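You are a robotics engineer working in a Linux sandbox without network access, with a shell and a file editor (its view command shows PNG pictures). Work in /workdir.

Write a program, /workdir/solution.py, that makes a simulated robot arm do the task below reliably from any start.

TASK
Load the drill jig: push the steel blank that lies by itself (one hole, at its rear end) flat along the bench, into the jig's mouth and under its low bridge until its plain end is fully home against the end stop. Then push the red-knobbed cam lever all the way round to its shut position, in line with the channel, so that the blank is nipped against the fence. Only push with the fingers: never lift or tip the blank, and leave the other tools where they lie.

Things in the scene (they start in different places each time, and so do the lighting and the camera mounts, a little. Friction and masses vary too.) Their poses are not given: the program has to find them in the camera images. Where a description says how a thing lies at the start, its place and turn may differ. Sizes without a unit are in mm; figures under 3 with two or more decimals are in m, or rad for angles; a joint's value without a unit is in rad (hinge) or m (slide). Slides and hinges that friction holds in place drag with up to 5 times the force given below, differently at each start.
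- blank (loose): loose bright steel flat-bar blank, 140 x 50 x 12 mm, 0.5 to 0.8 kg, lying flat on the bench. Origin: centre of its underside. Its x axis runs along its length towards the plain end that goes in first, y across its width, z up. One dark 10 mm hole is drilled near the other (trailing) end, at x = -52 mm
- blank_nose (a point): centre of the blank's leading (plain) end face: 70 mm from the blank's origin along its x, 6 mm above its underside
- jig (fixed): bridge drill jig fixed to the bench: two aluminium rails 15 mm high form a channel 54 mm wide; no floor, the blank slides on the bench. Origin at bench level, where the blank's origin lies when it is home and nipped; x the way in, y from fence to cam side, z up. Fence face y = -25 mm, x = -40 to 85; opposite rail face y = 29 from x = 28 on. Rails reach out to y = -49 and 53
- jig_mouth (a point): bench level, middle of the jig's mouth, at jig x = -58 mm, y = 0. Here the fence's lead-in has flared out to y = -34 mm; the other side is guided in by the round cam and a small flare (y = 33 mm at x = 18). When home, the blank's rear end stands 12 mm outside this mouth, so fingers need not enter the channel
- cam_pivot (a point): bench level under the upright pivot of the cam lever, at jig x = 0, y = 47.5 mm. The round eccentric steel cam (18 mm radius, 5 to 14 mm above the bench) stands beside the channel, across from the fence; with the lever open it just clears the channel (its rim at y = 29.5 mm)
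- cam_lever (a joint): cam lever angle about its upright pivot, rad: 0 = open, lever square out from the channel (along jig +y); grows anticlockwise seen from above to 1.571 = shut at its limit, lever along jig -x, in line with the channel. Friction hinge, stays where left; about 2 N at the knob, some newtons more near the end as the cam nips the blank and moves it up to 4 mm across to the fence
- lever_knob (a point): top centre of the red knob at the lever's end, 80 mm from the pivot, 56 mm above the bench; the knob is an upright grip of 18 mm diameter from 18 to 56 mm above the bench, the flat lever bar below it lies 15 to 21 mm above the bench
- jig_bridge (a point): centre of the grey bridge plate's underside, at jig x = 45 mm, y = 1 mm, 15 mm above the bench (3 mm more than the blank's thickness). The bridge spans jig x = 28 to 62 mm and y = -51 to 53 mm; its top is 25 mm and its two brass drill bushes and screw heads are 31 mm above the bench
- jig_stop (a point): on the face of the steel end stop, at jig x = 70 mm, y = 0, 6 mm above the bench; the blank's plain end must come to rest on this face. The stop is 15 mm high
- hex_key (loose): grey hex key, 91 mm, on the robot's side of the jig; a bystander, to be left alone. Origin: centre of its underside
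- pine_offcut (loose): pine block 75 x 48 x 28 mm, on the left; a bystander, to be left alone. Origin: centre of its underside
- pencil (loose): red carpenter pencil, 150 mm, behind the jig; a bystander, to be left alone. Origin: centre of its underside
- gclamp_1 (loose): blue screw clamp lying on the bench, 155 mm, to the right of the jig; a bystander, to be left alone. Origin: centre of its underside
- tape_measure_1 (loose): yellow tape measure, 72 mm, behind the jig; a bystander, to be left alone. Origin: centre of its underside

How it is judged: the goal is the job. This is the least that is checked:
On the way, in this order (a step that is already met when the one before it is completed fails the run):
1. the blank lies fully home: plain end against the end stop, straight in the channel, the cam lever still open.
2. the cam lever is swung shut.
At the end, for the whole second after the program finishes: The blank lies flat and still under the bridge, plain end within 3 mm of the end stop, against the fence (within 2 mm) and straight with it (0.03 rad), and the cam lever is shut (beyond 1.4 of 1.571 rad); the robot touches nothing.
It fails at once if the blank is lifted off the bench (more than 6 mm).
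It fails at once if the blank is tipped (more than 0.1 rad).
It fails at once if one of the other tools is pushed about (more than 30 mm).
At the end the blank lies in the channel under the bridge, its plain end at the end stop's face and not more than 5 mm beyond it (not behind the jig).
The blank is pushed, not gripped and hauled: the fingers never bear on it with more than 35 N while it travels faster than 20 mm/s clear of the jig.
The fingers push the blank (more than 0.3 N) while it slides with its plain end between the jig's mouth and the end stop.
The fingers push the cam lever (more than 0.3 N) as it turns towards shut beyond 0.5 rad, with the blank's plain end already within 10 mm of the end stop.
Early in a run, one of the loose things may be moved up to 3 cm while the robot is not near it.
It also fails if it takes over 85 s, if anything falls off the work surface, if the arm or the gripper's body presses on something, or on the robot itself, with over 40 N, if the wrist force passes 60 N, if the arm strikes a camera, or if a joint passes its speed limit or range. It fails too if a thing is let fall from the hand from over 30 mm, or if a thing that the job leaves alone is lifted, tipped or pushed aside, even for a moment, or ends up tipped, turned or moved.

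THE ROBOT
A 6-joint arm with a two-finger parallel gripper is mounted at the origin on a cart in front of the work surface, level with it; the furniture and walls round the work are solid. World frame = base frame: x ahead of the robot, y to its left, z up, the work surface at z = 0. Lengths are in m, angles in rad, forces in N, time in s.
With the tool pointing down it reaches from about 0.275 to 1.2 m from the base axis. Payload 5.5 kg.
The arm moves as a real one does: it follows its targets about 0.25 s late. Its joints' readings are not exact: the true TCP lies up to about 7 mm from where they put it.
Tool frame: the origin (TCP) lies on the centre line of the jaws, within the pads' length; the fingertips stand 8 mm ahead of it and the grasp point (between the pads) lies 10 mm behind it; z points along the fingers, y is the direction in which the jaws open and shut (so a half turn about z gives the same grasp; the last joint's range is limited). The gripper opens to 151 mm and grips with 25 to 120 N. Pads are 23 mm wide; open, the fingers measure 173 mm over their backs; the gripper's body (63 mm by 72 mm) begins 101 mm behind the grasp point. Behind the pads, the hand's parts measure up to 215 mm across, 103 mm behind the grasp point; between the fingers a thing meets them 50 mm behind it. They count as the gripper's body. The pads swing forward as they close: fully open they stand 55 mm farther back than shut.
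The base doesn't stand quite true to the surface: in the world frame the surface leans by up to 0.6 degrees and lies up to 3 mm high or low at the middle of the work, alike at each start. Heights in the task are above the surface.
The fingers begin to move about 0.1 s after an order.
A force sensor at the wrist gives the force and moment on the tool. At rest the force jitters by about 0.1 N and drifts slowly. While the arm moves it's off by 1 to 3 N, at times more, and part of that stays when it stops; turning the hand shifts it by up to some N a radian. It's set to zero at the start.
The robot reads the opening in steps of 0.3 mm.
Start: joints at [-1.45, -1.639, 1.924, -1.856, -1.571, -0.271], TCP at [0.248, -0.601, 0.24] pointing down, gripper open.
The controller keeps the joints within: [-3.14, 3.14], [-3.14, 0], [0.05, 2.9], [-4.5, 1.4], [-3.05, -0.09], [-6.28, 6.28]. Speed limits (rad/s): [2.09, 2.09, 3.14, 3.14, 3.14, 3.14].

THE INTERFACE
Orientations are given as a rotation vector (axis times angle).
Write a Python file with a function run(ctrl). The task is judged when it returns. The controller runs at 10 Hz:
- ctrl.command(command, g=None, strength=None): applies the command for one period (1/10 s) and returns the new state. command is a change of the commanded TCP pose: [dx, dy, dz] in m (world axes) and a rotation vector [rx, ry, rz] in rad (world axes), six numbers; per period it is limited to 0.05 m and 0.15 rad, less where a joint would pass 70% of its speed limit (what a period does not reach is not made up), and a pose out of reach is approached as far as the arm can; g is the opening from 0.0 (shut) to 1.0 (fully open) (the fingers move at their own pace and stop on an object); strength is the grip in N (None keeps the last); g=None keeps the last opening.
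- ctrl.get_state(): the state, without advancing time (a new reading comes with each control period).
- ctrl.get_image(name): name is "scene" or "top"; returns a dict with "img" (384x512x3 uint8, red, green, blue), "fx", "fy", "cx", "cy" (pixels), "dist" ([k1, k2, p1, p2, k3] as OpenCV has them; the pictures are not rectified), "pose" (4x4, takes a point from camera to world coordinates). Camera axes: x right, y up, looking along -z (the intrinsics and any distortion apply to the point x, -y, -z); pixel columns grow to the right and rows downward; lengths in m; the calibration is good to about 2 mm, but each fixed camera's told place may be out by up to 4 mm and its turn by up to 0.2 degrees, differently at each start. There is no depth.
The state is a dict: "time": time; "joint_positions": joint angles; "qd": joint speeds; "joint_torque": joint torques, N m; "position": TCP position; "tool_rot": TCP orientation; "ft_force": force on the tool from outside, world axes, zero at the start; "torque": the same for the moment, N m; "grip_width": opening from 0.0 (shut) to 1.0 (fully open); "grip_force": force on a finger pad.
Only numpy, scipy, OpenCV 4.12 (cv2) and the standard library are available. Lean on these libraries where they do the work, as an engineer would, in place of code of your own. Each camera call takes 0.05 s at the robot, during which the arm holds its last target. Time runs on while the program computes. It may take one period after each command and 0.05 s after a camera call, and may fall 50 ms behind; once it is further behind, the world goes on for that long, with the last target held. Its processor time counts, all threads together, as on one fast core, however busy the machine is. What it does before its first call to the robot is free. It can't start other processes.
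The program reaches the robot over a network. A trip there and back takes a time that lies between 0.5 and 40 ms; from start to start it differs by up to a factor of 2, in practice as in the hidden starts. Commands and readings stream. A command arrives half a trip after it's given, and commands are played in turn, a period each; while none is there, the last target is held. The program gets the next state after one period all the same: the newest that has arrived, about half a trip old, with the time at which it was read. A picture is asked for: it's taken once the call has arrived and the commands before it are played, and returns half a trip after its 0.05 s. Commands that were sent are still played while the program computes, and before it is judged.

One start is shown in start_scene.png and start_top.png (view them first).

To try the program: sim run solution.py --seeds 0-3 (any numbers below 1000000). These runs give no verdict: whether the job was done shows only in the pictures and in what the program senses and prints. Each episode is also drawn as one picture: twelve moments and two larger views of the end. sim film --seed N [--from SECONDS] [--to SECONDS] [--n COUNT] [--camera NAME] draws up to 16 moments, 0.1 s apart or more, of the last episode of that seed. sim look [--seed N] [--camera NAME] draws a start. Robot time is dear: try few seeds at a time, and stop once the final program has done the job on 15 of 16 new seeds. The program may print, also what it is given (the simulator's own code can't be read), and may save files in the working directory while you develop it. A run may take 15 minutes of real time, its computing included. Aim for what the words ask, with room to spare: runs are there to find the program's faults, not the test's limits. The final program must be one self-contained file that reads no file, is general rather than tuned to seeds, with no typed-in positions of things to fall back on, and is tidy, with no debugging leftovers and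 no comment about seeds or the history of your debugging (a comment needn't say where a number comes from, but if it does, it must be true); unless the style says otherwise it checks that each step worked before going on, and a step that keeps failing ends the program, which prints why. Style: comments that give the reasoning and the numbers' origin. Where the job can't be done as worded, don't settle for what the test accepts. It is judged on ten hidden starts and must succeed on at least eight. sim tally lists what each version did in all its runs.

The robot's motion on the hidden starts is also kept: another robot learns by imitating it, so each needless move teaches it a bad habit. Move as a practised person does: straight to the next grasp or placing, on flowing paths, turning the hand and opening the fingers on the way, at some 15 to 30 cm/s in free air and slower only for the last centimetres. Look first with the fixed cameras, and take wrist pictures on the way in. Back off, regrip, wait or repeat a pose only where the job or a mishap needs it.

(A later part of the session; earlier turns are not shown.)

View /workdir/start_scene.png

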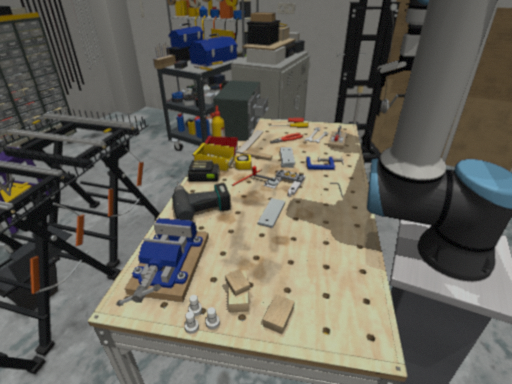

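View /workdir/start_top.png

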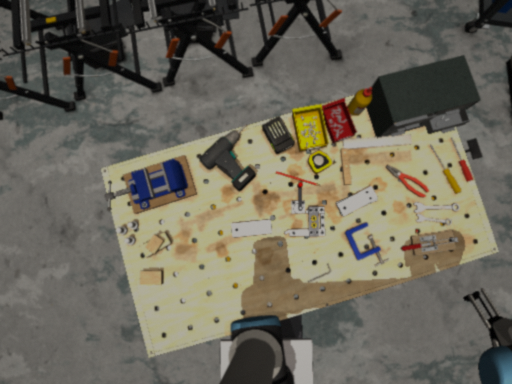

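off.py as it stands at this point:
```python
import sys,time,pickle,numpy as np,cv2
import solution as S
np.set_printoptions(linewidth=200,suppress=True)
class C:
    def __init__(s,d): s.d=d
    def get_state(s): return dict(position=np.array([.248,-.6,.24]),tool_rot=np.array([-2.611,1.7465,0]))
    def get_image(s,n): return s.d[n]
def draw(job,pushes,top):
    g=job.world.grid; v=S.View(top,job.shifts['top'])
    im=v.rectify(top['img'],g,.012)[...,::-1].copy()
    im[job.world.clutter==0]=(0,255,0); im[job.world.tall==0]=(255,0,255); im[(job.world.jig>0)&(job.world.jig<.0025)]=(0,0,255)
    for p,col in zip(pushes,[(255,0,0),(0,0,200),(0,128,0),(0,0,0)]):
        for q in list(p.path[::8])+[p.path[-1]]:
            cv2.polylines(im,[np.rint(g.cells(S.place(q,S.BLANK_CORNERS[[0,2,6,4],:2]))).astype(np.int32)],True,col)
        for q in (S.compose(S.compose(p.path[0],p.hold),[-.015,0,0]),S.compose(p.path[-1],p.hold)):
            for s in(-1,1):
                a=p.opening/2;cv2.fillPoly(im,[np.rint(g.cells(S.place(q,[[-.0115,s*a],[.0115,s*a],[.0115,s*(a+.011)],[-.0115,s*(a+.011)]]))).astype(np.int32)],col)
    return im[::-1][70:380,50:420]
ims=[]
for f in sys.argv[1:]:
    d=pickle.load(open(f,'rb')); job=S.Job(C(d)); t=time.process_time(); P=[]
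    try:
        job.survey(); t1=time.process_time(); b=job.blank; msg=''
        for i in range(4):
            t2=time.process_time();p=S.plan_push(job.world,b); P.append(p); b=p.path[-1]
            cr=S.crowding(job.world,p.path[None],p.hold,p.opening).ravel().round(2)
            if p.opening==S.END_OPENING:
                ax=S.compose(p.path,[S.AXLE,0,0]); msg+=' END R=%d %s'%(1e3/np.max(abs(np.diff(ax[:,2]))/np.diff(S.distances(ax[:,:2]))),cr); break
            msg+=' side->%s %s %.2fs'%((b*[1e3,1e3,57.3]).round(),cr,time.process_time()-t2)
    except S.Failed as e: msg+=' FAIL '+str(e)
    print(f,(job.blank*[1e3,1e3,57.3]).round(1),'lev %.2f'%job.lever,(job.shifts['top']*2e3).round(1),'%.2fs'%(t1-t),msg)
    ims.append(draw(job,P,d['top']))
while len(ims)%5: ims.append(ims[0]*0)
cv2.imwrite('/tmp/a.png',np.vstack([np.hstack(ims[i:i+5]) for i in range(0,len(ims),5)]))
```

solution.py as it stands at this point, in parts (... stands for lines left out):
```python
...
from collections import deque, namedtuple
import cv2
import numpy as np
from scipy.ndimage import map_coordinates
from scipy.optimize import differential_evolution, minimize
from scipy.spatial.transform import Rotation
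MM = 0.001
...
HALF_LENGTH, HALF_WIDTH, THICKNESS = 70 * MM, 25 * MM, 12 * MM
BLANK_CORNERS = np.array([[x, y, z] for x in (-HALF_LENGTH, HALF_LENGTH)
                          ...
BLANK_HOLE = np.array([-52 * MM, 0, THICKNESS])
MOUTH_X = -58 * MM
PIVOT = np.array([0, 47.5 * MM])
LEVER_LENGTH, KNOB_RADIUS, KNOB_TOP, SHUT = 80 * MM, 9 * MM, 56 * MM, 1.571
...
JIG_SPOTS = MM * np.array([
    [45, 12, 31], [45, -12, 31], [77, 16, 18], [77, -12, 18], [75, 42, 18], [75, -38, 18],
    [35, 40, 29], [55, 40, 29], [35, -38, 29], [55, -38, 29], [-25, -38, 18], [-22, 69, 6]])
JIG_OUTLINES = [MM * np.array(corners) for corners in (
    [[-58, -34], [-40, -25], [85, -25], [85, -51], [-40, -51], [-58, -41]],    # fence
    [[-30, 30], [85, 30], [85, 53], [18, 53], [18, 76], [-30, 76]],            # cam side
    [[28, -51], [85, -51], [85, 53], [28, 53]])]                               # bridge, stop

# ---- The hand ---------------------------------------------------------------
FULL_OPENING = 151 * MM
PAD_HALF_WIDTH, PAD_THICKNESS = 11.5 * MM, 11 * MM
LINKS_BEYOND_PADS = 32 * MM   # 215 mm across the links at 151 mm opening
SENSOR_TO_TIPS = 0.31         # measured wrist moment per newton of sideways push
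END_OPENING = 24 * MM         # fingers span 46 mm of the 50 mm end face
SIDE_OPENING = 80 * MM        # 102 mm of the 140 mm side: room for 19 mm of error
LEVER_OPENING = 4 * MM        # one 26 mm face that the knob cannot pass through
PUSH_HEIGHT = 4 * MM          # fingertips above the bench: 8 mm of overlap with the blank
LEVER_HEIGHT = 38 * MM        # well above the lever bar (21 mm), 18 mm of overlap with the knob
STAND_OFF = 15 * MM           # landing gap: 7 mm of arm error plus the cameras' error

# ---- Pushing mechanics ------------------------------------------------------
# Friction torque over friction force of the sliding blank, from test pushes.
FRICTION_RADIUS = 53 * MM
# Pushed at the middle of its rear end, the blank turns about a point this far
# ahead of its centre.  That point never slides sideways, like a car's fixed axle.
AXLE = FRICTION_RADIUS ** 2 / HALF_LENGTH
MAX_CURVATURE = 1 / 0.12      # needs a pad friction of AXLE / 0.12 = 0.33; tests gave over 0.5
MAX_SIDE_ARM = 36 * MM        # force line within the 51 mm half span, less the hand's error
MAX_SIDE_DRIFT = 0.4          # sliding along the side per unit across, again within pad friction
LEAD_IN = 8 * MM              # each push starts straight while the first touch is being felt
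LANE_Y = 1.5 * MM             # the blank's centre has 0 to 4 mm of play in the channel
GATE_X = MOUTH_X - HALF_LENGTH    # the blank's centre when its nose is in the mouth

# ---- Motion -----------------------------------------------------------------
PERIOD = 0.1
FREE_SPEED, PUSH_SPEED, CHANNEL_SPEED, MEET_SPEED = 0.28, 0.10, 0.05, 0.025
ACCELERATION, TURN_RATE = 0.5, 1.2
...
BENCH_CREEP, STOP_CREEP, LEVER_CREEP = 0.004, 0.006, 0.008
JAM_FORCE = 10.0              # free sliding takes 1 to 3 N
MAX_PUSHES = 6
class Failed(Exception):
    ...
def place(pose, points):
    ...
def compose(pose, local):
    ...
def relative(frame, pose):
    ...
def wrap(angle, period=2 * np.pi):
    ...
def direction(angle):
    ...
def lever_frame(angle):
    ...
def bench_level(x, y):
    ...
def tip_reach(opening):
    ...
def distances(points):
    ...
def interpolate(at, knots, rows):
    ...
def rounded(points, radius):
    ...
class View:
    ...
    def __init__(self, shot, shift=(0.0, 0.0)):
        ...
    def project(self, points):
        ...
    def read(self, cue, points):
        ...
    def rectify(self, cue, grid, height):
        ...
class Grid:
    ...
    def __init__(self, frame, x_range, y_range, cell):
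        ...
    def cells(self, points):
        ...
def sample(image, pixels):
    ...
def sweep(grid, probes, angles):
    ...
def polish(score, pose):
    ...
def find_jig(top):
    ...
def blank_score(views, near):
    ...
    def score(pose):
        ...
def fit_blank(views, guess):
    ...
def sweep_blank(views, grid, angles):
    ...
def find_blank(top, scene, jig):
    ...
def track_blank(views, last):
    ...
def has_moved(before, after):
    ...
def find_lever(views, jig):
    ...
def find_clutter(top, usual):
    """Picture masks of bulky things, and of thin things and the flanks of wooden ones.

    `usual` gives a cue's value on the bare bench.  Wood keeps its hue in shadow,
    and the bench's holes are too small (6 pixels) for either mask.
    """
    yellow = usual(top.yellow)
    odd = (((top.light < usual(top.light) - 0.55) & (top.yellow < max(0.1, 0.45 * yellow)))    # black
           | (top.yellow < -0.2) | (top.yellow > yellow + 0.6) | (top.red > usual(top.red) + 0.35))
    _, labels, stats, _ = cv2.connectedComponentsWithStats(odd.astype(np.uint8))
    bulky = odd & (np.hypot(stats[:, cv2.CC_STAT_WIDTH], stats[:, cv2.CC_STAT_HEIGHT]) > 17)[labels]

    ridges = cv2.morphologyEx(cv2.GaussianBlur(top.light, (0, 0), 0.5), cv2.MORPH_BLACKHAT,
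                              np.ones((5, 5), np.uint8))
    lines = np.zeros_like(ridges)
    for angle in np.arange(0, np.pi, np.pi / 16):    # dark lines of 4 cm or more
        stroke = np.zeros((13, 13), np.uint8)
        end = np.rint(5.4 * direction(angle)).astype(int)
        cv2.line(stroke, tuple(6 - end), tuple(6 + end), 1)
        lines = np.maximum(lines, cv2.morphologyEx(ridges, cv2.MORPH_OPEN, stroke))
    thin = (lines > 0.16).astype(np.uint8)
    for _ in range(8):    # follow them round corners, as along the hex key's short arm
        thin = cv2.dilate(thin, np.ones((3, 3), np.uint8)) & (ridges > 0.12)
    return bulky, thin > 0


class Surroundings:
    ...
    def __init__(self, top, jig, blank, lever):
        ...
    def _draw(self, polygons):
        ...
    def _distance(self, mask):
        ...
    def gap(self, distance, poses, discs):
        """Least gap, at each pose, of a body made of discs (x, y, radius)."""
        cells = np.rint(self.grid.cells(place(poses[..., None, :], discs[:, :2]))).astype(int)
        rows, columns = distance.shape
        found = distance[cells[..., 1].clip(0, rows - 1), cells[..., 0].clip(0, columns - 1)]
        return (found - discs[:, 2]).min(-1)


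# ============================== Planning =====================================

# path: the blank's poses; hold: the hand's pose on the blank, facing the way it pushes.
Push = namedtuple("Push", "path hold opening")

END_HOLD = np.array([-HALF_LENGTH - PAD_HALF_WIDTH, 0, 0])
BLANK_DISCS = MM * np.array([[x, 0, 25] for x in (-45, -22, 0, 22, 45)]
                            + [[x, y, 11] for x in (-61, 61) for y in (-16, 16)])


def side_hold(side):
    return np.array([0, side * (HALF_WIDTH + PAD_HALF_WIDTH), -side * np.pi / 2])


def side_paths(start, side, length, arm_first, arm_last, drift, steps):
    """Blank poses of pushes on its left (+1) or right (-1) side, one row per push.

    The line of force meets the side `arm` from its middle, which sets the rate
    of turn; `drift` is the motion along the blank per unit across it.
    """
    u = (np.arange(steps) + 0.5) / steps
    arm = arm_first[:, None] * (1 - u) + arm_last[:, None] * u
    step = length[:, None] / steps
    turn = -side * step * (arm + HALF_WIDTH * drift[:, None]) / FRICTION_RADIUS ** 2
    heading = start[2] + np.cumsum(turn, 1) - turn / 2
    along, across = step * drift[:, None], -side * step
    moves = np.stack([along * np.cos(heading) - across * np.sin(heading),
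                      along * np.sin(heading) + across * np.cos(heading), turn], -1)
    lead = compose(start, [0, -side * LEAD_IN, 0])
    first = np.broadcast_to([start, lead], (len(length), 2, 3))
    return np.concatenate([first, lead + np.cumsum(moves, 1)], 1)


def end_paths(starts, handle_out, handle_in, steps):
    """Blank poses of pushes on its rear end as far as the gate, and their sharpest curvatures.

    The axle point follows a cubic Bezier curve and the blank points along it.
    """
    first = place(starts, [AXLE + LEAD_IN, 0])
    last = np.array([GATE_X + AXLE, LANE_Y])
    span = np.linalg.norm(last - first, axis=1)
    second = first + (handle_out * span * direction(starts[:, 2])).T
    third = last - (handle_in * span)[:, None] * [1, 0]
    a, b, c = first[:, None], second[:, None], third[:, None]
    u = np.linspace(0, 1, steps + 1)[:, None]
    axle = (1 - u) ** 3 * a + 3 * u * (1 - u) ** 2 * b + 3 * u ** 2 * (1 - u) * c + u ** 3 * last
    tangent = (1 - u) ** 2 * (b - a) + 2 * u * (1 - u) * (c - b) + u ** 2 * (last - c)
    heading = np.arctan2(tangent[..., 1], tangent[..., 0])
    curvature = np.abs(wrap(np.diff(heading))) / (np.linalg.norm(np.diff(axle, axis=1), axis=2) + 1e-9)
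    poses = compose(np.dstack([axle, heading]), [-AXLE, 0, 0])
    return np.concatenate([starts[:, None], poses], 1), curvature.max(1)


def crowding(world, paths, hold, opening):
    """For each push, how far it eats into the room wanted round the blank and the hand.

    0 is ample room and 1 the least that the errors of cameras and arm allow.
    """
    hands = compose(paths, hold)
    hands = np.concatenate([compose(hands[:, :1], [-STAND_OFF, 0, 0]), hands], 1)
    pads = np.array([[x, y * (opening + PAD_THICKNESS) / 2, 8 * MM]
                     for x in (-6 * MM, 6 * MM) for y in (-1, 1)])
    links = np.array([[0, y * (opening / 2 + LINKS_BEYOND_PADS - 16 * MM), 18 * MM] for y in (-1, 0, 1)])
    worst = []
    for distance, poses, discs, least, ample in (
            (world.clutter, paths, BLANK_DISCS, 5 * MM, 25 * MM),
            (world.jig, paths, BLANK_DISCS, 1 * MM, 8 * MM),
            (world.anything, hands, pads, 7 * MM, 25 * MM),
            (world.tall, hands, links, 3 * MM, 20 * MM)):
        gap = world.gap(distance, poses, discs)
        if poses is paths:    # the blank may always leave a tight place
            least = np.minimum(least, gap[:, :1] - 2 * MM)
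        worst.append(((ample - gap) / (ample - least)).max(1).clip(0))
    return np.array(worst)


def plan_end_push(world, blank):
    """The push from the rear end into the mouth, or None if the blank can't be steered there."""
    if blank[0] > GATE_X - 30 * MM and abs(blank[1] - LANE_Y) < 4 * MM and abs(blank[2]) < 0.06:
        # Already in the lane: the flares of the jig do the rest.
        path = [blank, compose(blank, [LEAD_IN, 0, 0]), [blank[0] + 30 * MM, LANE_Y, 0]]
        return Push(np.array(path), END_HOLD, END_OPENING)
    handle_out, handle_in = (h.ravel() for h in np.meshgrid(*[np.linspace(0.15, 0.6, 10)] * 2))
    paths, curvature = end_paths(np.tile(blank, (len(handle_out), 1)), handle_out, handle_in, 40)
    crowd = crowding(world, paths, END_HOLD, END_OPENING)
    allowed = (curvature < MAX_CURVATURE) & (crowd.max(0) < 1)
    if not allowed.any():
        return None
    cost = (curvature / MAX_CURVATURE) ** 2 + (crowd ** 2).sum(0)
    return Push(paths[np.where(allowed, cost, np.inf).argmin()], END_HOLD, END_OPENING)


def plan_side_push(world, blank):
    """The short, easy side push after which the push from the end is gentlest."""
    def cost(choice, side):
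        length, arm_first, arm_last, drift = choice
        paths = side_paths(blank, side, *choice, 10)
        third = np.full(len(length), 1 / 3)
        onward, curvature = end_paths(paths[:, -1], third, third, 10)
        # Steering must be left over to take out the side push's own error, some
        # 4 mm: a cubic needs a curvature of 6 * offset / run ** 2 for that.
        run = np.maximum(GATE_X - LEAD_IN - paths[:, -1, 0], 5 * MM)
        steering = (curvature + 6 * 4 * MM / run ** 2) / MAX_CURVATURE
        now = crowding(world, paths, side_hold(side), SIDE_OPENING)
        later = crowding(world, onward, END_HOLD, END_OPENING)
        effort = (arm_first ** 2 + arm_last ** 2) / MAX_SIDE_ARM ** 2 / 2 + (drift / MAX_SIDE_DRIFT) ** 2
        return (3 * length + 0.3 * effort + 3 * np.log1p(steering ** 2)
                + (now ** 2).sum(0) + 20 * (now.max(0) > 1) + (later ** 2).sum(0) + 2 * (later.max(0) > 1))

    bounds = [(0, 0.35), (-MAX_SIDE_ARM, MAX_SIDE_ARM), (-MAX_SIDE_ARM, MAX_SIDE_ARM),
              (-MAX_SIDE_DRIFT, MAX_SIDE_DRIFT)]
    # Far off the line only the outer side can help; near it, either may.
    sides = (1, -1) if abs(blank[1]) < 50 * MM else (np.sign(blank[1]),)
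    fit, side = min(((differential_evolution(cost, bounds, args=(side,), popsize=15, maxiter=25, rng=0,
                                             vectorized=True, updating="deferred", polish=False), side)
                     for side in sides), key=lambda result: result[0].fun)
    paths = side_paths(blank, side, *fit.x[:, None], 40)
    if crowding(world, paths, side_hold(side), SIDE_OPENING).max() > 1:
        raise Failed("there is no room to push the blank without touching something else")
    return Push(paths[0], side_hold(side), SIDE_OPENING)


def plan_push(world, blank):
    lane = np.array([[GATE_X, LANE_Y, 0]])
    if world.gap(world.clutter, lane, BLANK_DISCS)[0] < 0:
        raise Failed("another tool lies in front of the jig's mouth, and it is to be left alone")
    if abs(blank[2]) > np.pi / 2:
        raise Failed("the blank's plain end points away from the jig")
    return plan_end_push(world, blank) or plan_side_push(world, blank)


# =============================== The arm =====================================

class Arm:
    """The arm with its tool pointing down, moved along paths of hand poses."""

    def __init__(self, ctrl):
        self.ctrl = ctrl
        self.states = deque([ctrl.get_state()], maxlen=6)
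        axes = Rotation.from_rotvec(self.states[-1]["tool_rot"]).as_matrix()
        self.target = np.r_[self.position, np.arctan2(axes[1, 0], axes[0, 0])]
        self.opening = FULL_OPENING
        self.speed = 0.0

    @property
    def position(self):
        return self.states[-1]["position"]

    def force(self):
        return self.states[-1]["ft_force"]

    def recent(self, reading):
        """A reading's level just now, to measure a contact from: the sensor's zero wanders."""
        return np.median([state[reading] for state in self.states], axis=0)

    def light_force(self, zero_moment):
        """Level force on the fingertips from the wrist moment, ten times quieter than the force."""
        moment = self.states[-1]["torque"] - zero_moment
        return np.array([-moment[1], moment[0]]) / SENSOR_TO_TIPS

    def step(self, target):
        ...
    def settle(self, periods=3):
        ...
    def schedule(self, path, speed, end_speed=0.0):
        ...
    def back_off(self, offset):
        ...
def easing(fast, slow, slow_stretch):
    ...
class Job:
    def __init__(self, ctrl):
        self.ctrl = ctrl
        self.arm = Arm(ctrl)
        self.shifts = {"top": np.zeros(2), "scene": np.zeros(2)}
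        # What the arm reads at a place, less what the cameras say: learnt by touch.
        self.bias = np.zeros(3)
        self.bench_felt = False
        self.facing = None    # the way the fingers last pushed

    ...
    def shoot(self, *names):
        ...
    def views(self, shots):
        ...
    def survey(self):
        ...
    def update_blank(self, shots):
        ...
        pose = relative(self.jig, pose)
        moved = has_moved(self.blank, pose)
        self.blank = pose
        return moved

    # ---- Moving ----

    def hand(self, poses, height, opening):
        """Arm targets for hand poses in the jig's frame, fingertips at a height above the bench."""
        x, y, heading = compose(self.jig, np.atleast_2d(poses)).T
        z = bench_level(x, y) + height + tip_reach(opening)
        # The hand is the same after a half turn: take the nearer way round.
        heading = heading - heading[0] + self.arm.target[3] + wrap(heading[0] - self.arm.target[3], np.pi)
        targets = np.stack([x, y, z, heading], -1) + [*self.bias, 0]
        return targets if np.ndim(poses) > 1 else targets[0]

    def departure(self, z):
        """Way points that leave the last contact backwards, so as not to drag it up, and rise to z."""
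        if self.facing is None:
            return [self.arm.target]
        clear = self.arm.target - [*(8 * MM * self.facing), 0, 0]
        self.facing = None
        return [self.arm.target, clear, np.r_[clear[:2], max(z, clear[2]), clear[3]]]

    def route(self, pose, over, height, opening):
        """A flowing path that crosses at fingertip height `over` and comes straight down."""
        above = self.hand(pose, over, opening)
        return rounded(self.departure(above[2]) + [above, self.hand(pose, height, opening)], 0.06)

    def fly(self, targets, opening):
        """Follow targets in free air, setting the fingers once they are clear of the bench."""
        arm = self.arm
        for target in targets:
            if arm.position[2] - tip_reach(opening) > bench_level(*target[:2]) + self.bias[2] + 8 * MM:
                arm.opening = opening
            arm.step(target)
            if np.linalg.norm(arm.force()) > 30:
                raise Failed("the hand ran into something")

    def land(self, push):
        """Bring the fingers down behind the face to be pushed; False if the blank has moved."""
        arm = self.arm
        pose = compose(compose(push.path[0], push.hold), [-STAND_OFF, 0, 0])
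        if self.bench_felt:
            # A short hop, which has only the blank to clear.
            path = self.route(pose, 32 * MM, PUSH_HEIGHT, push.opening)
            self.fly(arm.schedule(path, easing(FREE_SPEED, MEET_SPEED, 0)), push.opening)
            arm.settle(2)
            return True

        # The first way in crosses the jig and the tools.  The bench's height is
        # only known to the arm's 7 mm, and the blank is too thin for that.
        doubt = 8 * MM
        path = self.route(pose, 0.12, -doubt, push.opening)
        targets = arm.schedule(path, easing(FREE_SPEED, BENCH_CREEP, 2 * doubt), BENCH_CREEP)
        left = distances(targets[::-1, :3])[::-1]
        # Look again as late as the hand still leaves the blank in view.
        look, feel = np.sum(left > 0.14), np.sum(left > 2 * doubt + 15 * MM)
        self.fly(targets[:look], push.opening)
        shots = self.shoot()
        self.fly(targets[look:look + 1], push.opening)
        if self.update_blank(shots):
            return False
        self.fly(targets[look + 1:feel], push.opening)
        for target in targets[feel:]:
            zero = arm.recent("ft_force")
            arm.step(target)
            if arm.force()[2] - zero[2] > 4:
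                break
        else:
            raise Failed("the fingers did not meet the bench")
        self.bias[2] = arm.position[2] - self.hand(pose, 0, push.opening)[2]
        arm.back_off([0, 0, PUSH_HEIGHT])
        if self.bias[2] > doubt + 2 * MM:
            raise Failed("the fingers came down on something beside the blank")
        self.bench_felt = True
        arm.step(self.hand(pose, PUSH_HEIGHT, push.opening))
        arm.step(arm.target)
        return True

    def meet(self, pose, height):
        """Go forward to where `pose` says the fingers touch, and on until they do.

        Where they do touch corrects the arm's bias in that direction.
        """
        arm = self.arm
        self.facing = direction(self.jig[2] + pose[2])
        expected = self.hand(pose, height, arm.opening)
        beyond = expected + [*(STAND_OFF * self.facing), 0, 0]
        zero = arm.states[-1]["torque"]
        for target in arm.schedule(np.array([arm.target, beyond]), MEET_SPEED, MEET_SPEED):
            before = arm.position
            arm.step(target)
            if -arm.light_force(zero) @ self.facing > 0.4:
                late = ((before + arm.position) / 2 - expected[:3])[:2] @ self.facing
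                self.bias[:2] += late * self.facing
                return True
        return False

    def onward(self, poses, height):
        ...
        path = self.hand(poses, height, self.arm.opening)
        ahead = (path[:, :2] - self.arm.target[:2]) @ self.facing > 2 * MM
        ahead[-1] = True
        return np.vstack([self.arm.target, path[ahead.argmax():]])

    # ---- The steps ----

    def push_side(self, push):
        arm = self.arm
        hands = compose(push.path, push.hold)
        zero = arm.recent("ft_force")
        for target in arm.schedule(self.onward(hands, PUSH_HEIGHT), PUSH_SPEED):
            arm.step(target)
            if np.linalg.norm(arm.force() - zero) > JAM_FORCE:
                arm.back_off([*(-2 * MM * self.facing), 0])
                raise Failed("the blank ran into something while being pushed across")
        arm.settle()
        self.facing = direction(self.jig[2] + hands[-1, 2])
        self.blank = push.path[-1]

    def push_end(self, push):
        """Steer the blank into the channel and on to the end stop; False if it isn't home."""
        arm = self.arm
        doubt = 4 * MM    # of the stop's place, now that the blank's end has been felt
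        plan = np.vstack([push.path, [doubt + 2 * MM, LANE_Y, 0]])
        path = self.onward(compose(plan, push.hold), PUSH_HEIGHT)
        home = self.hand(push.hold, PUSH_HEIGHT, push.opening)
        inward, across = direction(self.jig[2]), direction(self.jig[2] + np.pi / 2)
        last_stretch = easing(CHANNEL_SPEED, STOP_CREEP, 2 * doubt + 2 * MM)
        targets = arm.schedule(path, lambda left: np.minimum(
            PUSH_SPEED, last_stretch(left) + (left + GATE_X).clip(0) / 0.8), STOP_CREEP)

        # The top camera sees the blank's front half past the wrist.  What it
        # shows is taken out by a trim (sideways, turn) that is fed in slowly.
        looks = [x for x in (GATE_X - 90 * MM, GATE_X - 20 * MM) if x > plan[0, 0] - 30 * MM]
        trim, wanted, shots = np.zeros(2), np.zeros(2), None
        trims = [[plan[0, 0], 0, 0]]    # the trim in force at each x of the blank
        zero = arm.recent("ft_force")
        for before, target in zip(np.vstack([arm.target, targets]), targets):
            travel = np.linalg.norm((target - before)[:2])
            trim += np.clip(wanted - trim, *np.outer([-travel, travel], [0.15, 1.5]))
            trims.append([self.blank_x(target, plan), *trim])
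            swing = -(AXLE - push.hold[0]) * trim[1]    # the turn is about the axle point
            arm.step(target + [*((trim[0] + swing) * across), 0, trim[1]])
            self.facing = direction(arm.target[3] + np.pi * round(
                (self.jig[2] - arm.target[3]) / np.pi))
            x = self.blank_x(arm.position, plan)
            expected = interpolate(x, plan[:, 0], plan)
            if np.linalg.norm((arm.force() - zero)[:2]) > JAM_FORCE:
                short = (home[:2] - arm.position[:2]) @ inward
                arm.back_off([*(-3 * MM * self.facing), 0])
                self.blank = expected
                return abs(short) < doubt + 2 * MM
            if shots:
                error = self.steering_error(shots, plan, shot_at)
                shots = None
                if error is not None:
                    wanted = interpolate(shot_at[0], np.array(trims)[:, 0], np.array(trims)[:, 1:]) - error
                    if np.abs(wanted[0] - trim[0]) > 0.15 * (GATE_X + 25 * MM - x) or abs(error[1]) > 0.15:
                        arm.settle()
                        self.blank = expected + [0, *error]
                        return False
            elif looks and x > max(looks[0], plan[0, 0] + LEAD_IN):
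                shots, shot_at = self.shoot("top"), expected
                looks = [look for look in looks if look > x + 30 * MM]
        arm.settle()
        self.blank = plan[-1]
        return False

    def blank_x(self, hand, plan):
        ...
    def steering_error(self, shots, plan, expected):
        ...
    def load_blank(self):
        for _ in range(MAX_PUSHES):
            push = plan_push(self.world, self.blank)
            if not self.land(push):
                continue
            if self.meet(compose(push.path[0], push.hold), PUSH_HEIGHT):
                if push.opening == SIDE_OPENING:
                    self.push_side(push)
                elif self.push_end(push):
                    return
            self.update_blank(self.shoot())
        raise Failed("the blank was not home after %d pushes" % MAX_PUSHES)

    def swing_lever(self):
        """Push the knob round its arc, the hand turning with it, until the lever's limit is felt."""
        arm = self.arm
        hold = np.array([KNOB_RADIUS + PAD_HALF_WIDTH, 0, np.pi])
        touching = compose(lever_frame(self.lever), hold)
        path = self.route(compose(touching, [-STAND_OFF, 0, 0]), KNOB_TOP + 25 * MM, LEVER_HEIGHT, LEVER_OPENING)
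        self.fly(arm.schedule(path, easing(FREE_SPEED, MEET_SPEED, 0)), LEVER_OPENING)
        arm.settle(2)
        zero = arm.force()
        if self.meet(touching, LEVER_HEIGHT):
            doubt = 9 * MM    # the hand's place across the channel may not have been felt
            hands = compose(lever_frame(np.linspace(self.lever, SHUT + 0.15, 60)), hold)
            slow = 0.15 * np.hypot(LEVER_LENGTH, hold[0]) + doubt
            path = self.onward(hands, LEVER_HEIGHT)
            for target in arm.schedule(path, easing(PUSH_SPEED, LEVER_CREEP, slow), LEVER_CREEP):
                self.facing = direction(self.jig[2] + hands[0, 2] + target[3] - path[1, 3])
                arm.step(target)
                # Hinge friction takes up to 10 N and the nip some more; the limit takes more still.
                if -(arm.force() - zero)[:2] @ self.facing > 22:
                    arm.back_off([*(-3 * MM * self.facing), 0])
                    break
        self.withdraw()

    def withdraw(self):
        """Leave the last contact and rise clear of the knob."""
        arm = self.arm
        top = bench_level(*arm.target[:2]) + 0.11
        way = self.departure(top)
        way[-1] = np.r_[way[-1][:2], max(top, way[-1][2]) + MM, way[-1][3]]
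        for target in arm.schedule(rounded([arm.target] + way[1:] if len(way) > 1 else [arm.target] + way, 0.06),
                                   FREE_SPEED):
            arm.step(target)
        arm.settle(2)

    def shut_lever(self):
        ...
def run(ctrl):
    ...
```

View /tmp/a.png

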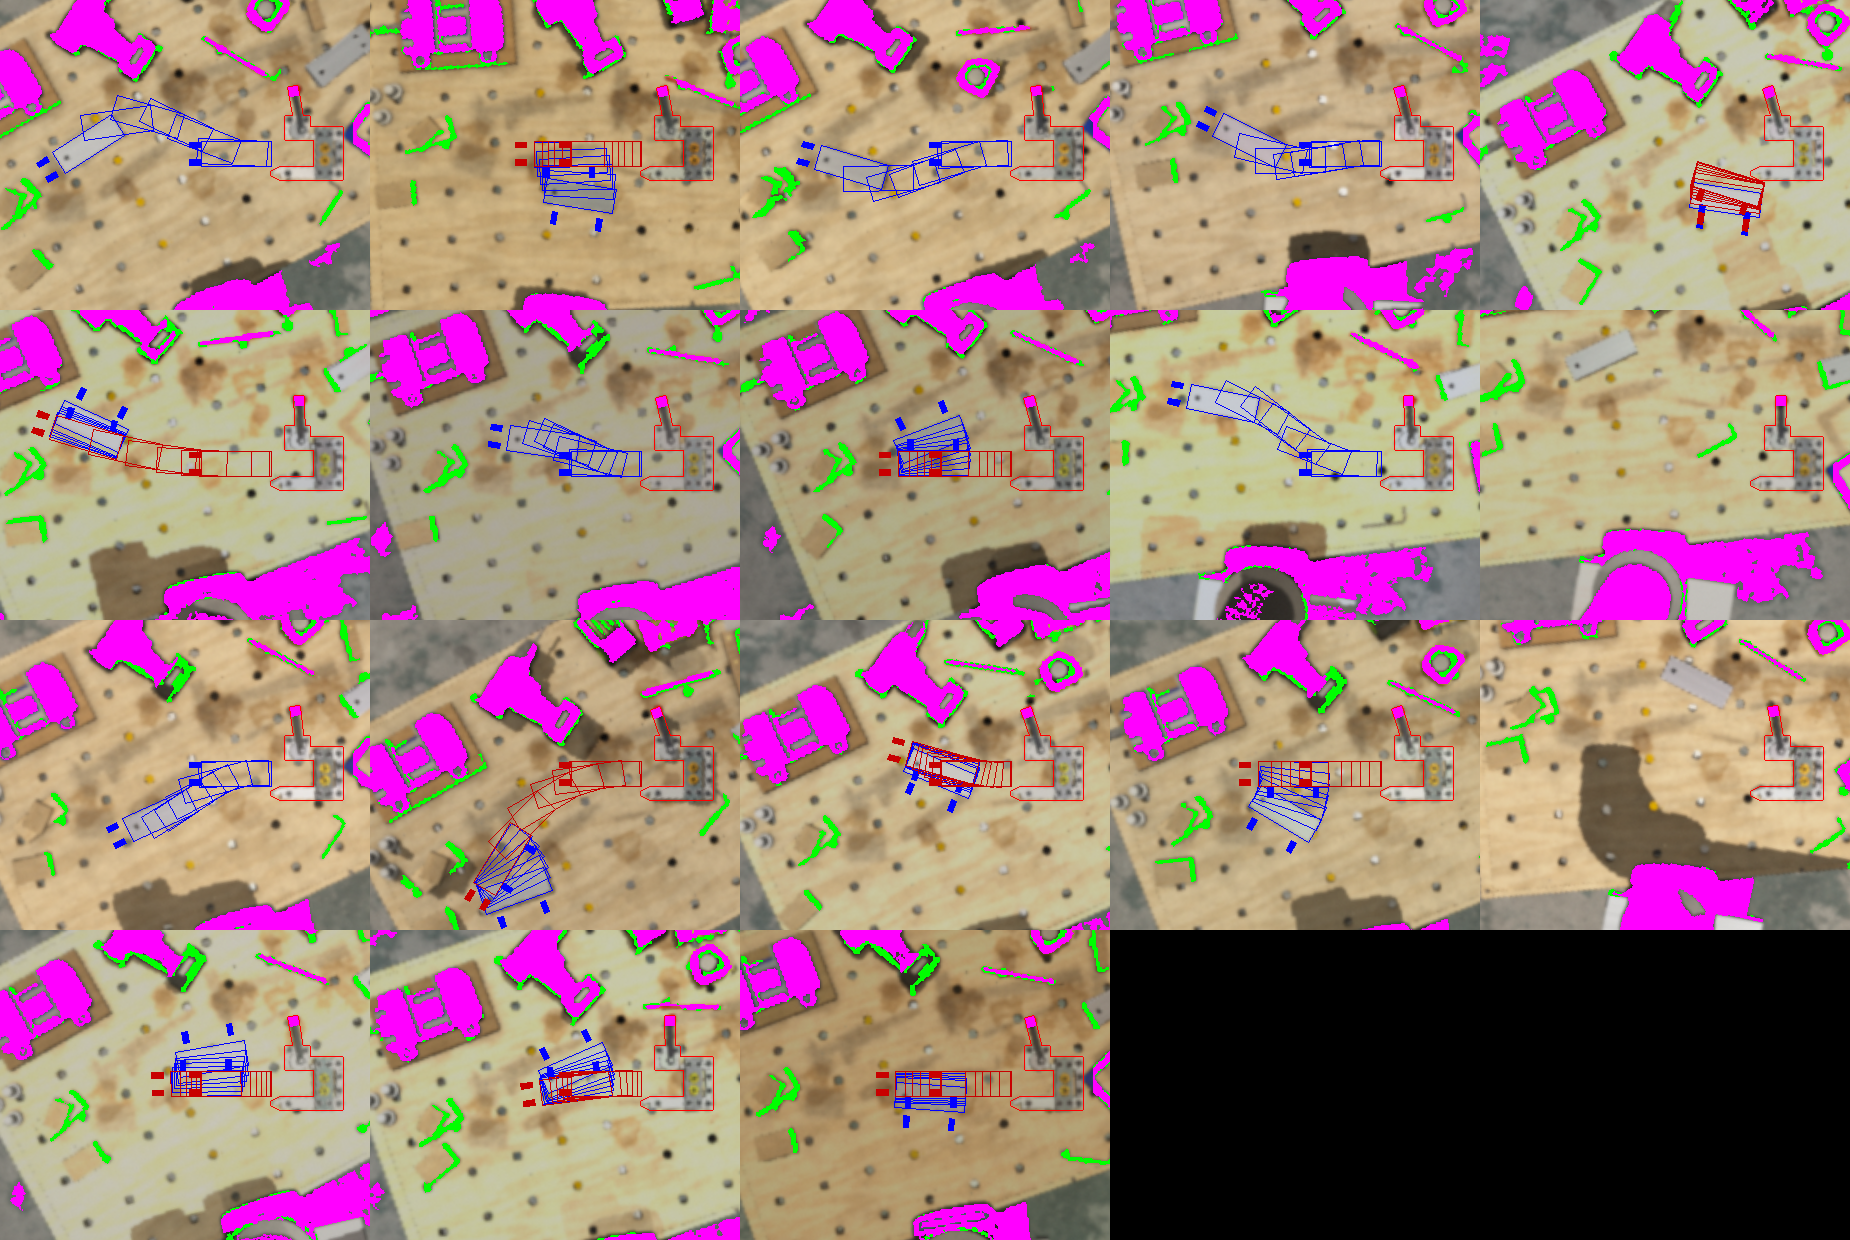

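```bash
cd /workdir; python3 - <<'E'
s=open('solution.py').read()
def rep(a,b):
    global s
    assert s.count(a)==1,(s.count(a),a); s=s.replace(a,b)
def between(a,b,new):
    global s
    i=s.index(a); j=s.index(b,i); s=s[:i]+new+s[j:]
rep("SIDE_OPENING = 80 * MM        # 102 mm of the 140 mm side: room for 19 mm of error\n",
    "SIDE_REACH = 52 * MM          # fingers stay this near the middle of a side, 18 mm from its ends\n")
rep("MAX_SIDE_ARM = 36 * MM        # force line within the 51 mm half span, less the hand's error\n",
    "FORCE_MARGIN = 15 * MM        # in a side push the force's line stays this far inside the fingers\n")
between("    lines = np.zeros_like(ridges)","    for _ in range(8):",'''    # Strong dark lines of 4 cm, or faint ones of 7 cm, which wood grain doesn't make.
    thin = np.zeros(ridges.shape, np.uint8)
    for half, darkness, turns in ((6, 0.16, 16), (10, 0.09, 48)):
        dark = (ridges > darkness).astype(np.uint8)
        for angle in np.arange(turns) * np.pi / turns:
            stroke = np.zeros((2 * half + 1, 2 * half + 1), np.uint8)
            end = np.rint((half - 0.5) * direction(angle)).astype(int)
            cv2.line(stroke, tuple(half - end), tuple(half + end), 1)
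            thin |= cv2.morphologyEx(dark, cv2.MORPH_OPEN, stroke)
''')
rep("& (ridges > 0.12)","& (ridges > 0.11)")
rep('''        found = distance[cells[..., 1].clip(0, rows - 1), cells[..., 0].clip(0, columns - 1)]
        return (found - discs[:, 2]).min(-1)''','''        found = distance[cells[..., 1].clip(0, rows - 1), cells[..., 0].clip(0, columns - 1)]
        return (found - discs[..., 2]).min(-1)''')
rep("place(poses[..., None, :], discs[:, :2])","place(poses[..., None, :], discs[..., :2])")
between("# path: the blank's poses; hold","def end_paths",'''# path: the blank's poses; hold: the hand's pose on the blank, facing the way it
# pushes; final: whether the push goes on from the end of its path to the end stop.
Push = namedtuple("Push", "path hold opening final")

END_HOLD = np.array([-HALF_LENGTH - PAD_HALF_WIDTH, 0, 0])
NOSE_HOLD = np.array([HALF_LENGTH + PAD_HALF_WIDTH, 0, np.pi])
BLANK_DISCS = MM * np.array([[x, 0, 25] for x in (-45, -22, 0, 22, 45)]
                            + [[x, y, 11] for x in (-61, 61) for y in (-16, 16)])


def side_pushes(start, side, choice, steps):
    """Paths, holds and openings of pushes on the left (+1) or right (-1) side, one per column.

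    A choice is the push's length; the rear and front ends of the fingers' span;
    where, from -1 to 1 within that span, the line of force meets the side at
    first and at last, which sets the rate of turn; and the drift, which is the
    motion along the blank per unit across it.
    """
    length, rear, front, first, last, drift = (row[:, None] for row in choice)
    middle, half_span = (rear + front) / 2, (front - rear) / 2
    u = (np.arange(steps) + 0.5) / steps
    arm = middle + (half_span - FORCE_MARGIN) * (first * (1 - u) + last * u)
    step = length / steps
    turn = -side * step * (arm + HALF_WIDTH * drift) / FRICTION_RADIUS ** 2
    heading = start[2] + np.cumsum(turn, 1) - turn / 2
    along, across = step * drift, -side * step
    moves = np.stack([along * np.cos(heading) - across * np.sin(heading),
                      along * np.sin(heading) + across * np.cos(heading), turn], -1)
    lead = compose(start, [0, -side * LEAD_IN, 0])
    paths = np.concatenate([np.broadcast_to([start, lead], (len(length), 2, 3)), lead + np.cumsum(moves, 1)], 1)
    holds = middle * [1, 0, 0] + [0, side * (HALF_WIDTH + PAD_HALF_WIDTH), -side * np.pi / 2]
    return paths, holds, 2 * (half_span[:, 0] - PAD_THICKNESS)


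''')
between("    hands = compose(paths, hold)","    worst = []",'''    hands = compose(paths, np.reshape(hold, (-1, 1, 3)))
    hands = np.concatenate([compose(hands[:, :1], [-STAND_OFF, 0, 0]), hands], 1)
    spread = np.reshape(opening, (-1, 1, 1, 1)) / 2 * [0, 1, 0]
    pads = np.concatenate([y * (spread + [0, PAD_THICKNESS / 2, 0]) + [x, 0, 8 * MM]
                           for x in (-6 * MM, 6 * MM) for y in (-1, 1)], 2)
    links = np.concatenate([y * (spread + [0, LINKS_BEYOND_PADS - 18 * MM, 0]) + [0, 0, 18 * MM]
                            for y in (-1, 0, 1)], 2)
''')
rep("Push(np.array(path), END_HOLD, END_OPENING)","Push(np.array(path), END_HOLD, END_OPENING, True)")
rep("np.inf).argmin()], END_HOLD, END_OPENING)","np.inf).argmin()], END_HOLD, END_OPENING, True)")
between("def plan_side_push","# =============================== The arm",'''def plan_side_push(world, blank):
    """The short, easy side push after which the push from the end is gentlest; None if none is safe."""
    def cost(choice, side):
        length, rear, front, first, last, drift = choice
        paths, holds, openings = side_pushes(blank, side, choice, 10)
        third = np.full(len(length), 1 / 3)
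        onward, curvature = end_paths(paths[:, -1], third, third, 10)
        # Steering must be left over to take out the side push's own error, some
        # 4 mm: a cubic needs a curvature of 6 * offset / run ** 2 for that.
        run = GATE_X - LEAD_IN - paths[:, -1, 0]
        steering = (curvature + 6 * 4 * MM / run.clip(10 * MM) ** 2) / MAX_CURVATURE
        now = crowding(world, paths, holds, openings)
        later = crowding(world, onward, END_HOLD, END_OPENING)
        strain = (first ** 2 + last ** 2) / 2 + (drift / MAX_SIDE_DRIFT) ** 2
        return (3 * length + 0.3 * strain - 10 * (front - rear) + 3 * np.log1p(steering ** 2)
                + 50 * (10 * MM - run).clip(0) + (now ** 2).sum(0) + 20 * (now.max(0) > 1)
                + (later ** 2).sum(0) + 2 * (later.max(0) > 1))

    bounds = [(0, 0.35), (-SIDE_REACH, -FORCE_MARGIN), (FORCE_MARGIN, SIDE_REACH), (-1, 1), (-1, 1),
              (-MAX_SIDE_DRIFT, MAX_SIDE_DRIFT)]
    # Far off the line only the outer side can help; near it, either may.
    sides = (1, -1) if abs(blank[1]) < 40 * MM else (np.sign(blank[1]),)
    fit, side = min(((differential_evolution(cost, bounds, args=(side,), popsize=10, maxiter=35, rng=0, tol=0,
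                                             vectorized=True, updating="deferred", polish=False), side)
                     for side in sides), key=lambda result: result[0].fun)
    paths, holds, openings = side_pushes(blank, side, fit.x[:, None], 40)
    if crowding(world, paths, holds, openings).max() > 1:
        return None
    return Push(paths[0], holds[0], openings[0], False)


def plan_shunt(world, blank, distance):
    """A straight push along the blank, backwards if the distance is negative; None if it isn't safe."""
    path = compose(blank, np.linspace(0, distance, 12)[:, None] * [1, 0, 0])
    hold = END_HOLD if distance > 0 else NOSE_HOLD
    if crowding(world, path[None], hold, END_OPENING).max() > 1:
        return None
    return Push(path, hold, END_OPENING, False)


def plan_push(world, blank):
    """The next push, of the fewest that bring the blank home."""
    if world.gap(world.clutter, np.array([[GATE_X, LANE_Y, 0]]), BLANK_DISCS)[0] < 0:
        raise Failed("another tool lies in front of the jig's mouth, and it is to be left alone")
    if abs(blank[2]) > np.pi / 2:
        raise Failed("the blank's plain end points away from the jig")
    direct = plan_end_push(world, blank)
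    if direct:
        return direct
    across = plan_side_push(world, blank)
    if across and plan_end_push(world, across.path[-1]):
        return across
    # Too near the jig, or hemmed in at its side: shunt it clear first.
    for distance in (-0.06, 0.03, -0.1, 0.06, -0.03):
        shunt = plan_shunt(world, blank, distance)
        after = shunt and plan_side_push(world, shunt.path[-1])
        if after and plan_end_push(world, after.path[-1]):
            return shunt
    if across:
        return across
    raise Failed("there is no room to push the blank without touching something else")


''')
# facing bookkeeping
rep("        self.facing = None    # the way the fingers last pushed\n","        self.push_turn = None    # while the fingers touch: from the hand's heading to the way they push\n")
rep('''    def hand(self, poses,''','''    @property
    def facing(self):
        return direction(self.arm.target[3] + self.push_turn)

    def hand(self, poses,''')
between("    def departure(self, z):","    def fly(",'''    def departure(self, z):
        """Way points that rise to z, leaving a contact backwards so as not to drag it up."""
        way = [self.arm.target]
        if self.push_turn is not None:
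            way.append(way[0] - [*(8 * MM * self.facing), 0, 0])
            self.push_turn = None
        if z > way[0][2]:
            way.append(np.r_[way[-1][:2], z, way[0][3]])
        return way

    def route(self, pose, over, height, opening):
        """A flowing path that crosses at fingertip height `over` and comes straight down."""
        above = self.hand(pose, over, opening)
        if np.linalg.norm((above - self.arm.target)[:2]) < 0.05 and self.push_turn is None:
            above[2] = np.clip(self.arm.target[2], self.hand(pose, 32 * MM, opening)[2], above[2])
        return rounded(self.departure(above[2]) + [above, self.hand(pose, height, opening)], 0.06)

''')
rep("        self.facing = direction(self.jig[2] + pose[2])\n","        self.push_turn = self.jig[2] + pose[2] - arm.target[3]\n")
rep("        self.facing = direction(self.jig[2] + hands[-1, 2])\n","")
rep('''            self.facing = direction(arm.target[3] + np.pi * round(
                (self.jig[2] - arm.target[3]) / np.pi))
''',"")
rep("                self.facing = direction(self.jig[2] + hands[0, 2] + target[3] - path[1, 3])\n","")
rep('''                if push.opening == SIDE_OPENING:
                    self.push_side(push)''','''                if not push.final:
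                    self.push_aside(push)''')
rep("    def push_side(self, push):\n",'    def push_aside(self, push):\n        """Move the blank over the open bench to a better place."""\n')
rep("while being pushed across","on the open bench")
between("        top = bench_level(*arm.target[:2]) + 0.11","        arm.settle(2)\n\n    def shut",'''        way = self.departure(bench_level(*arm.target[:2]) + 0.11)
        if len(way) > 1:
            for target in arm.schedule(rounded(way, 0.06), FREE_SPEED):
                arm.step(target)
''')
open('solution.py','w').write(s)
E
sed -i 's/if p.opening==S.END_OPENING:/if p.final:/; s/msg+=. side->%s %s %.2fs.%(/msg+=" o%d"%(p.opening*1e3)+" side->%s %s %.2fs"%(/' off.py
OMP_NUM_THREADS=1 python3 off.py $(for s in $(seq 0 17); do echo data/s$s.pkl; done)
```

View /tmp/a.png

```text
data/s0.pkl [-424.2   21.1   32.3] lev 0.18 [-8.5 -0.6] 0.71s  END R=124 [0.   0.   0.15 0.59]
data/s1.pkl [-180.4  -83.    -9. ] lev 0.20 [3.4 3.2] 0.64s  o79 side->[-202.    2.   -0.] [0. 0. 0. 0.] 0.30s END R=4461 [0. 0. 0. 0.]
data/s2.pkl [-377.6  -26.7  -16.6] lev 0.11 [-6.1  8.4] 0.62s  END R=153 [0.   0.   0.19 0.  ]
data/s3.pkl [-321.5   28.   -26.4] lev 0.26 [2.5 3.6] 0.62s  END R=154 [0.   0.   0.79 0.  ]
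data/s4.pkl [-108.1  -91.7   -8.5] lev 0.29 [ 4.2 -4.2] 0.62s  o24 side->[-167.  -83.   -8.] [0. 0. 0. 0.] 0.61s o55 side->[-191.    0.    1.] [0. 0. 0. 0.] 0.29s END R=2923 [0. 0. 0. 0.]
data/s5.pkl [-418.1   75.8  -24.6] lev 0.03 [ 4.7 -0.8] 0.59s  o81 side->[-428.   54.  -16.] [0. 0. 0. 0.] 0.29s END R=928 [0.   0.   0.03 0.  ]
data/s6.pkl [-254.8   42.9   -7.9] lev 0.22 [3.2 0.8] 0.76s  END R=120 [0. 0. 0. 0.]
data/s7.pkl [-218.9   50.    21.4] lev 0.27 [-4.4  3.5] 0.67s  o65 side->[-214.   -1.    1.] [0. 0. 0. 0.] 0.32s END R=2944 [0. 0. 0. 0.]
data/s8.pkl [-375.3  122.2  -11.6] lev 0.05 [ 5.  -0.5] 0.66s  END R=163 [0. 0. 0. 0.]
data/s9.pkl [-358.8  219.9   25.2] lev -0.00 [-8.7  1.6] 0.62s  FAIL another tool lies in front of the jig's mouth, and it is to be left alone
data/s10.pkl [-281.   -82.1   24.3] lev 0.13 [-1.9  0.9] 0.58s  END R=140 [0. 0. 0. 0.]
data/s11.pkl [-310.7 -232.2   19.7] lev 0.35 [2.4 2.2] 0.62s  o79 side->[-327.  -44.   18.] [0.6 0.  0.  0. ] 0.32s END R=602 [0.   0.   0.   0.05]
data/s12.pkl [-199.6    2.3  -22.2] lev 0.33 [-1.5 -5.6] 0.66s  o75 side->[-195.   23.  -16.] [0. 0. 0. 0.] 0.62s END R=220 [0. 0. 0. 0.]
data/s13.pkl [-251.2  -78.2  -30.6] lev 0.31 [-4.5 -1.1] 0.66s  o72 side->[-236.    2.   -0.] [0. 0. 0. 0.] 0.31s END R=25241 [0. 0. 0. 0.]
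data/s14.pkl [-166.4  184.3  -26.1] lev 0.17 [ 2.7 -0.2] 0.67s  o44 side->[-305.   22.   -9.] [0.   0.   0.41 0.68] 0.32s END R=1065 [0. 0. 0. 0.]
data/s15.pkl [-176.4   51.    10.1] lev 0.17 [-3.6 -0.6] 0.66s  o49 side->[-187.    2.   -0.] [0. 0. 0. 0.] 0.30s END R=7968 [0. 0. 0. 0.]
data/s16.pkl [-189.6   32.4   23.3] lev 0.01 [ 0.  10.2] 0.68s  o54 side->[-189.   -9.    8.] [0.   0.   0.32 0.  ] 0.59s END R=360 [0. 0. 0. 0.]
data/s17.pkl [-219.9  -25.9   -3.7] lev 0.25 [7.  1.4] 0.67s  o79 side->[-219.    2.   -0.] [0. 0. 0. 0.] 0.59s END R=8067 [0. 0. 0. 0.]
```

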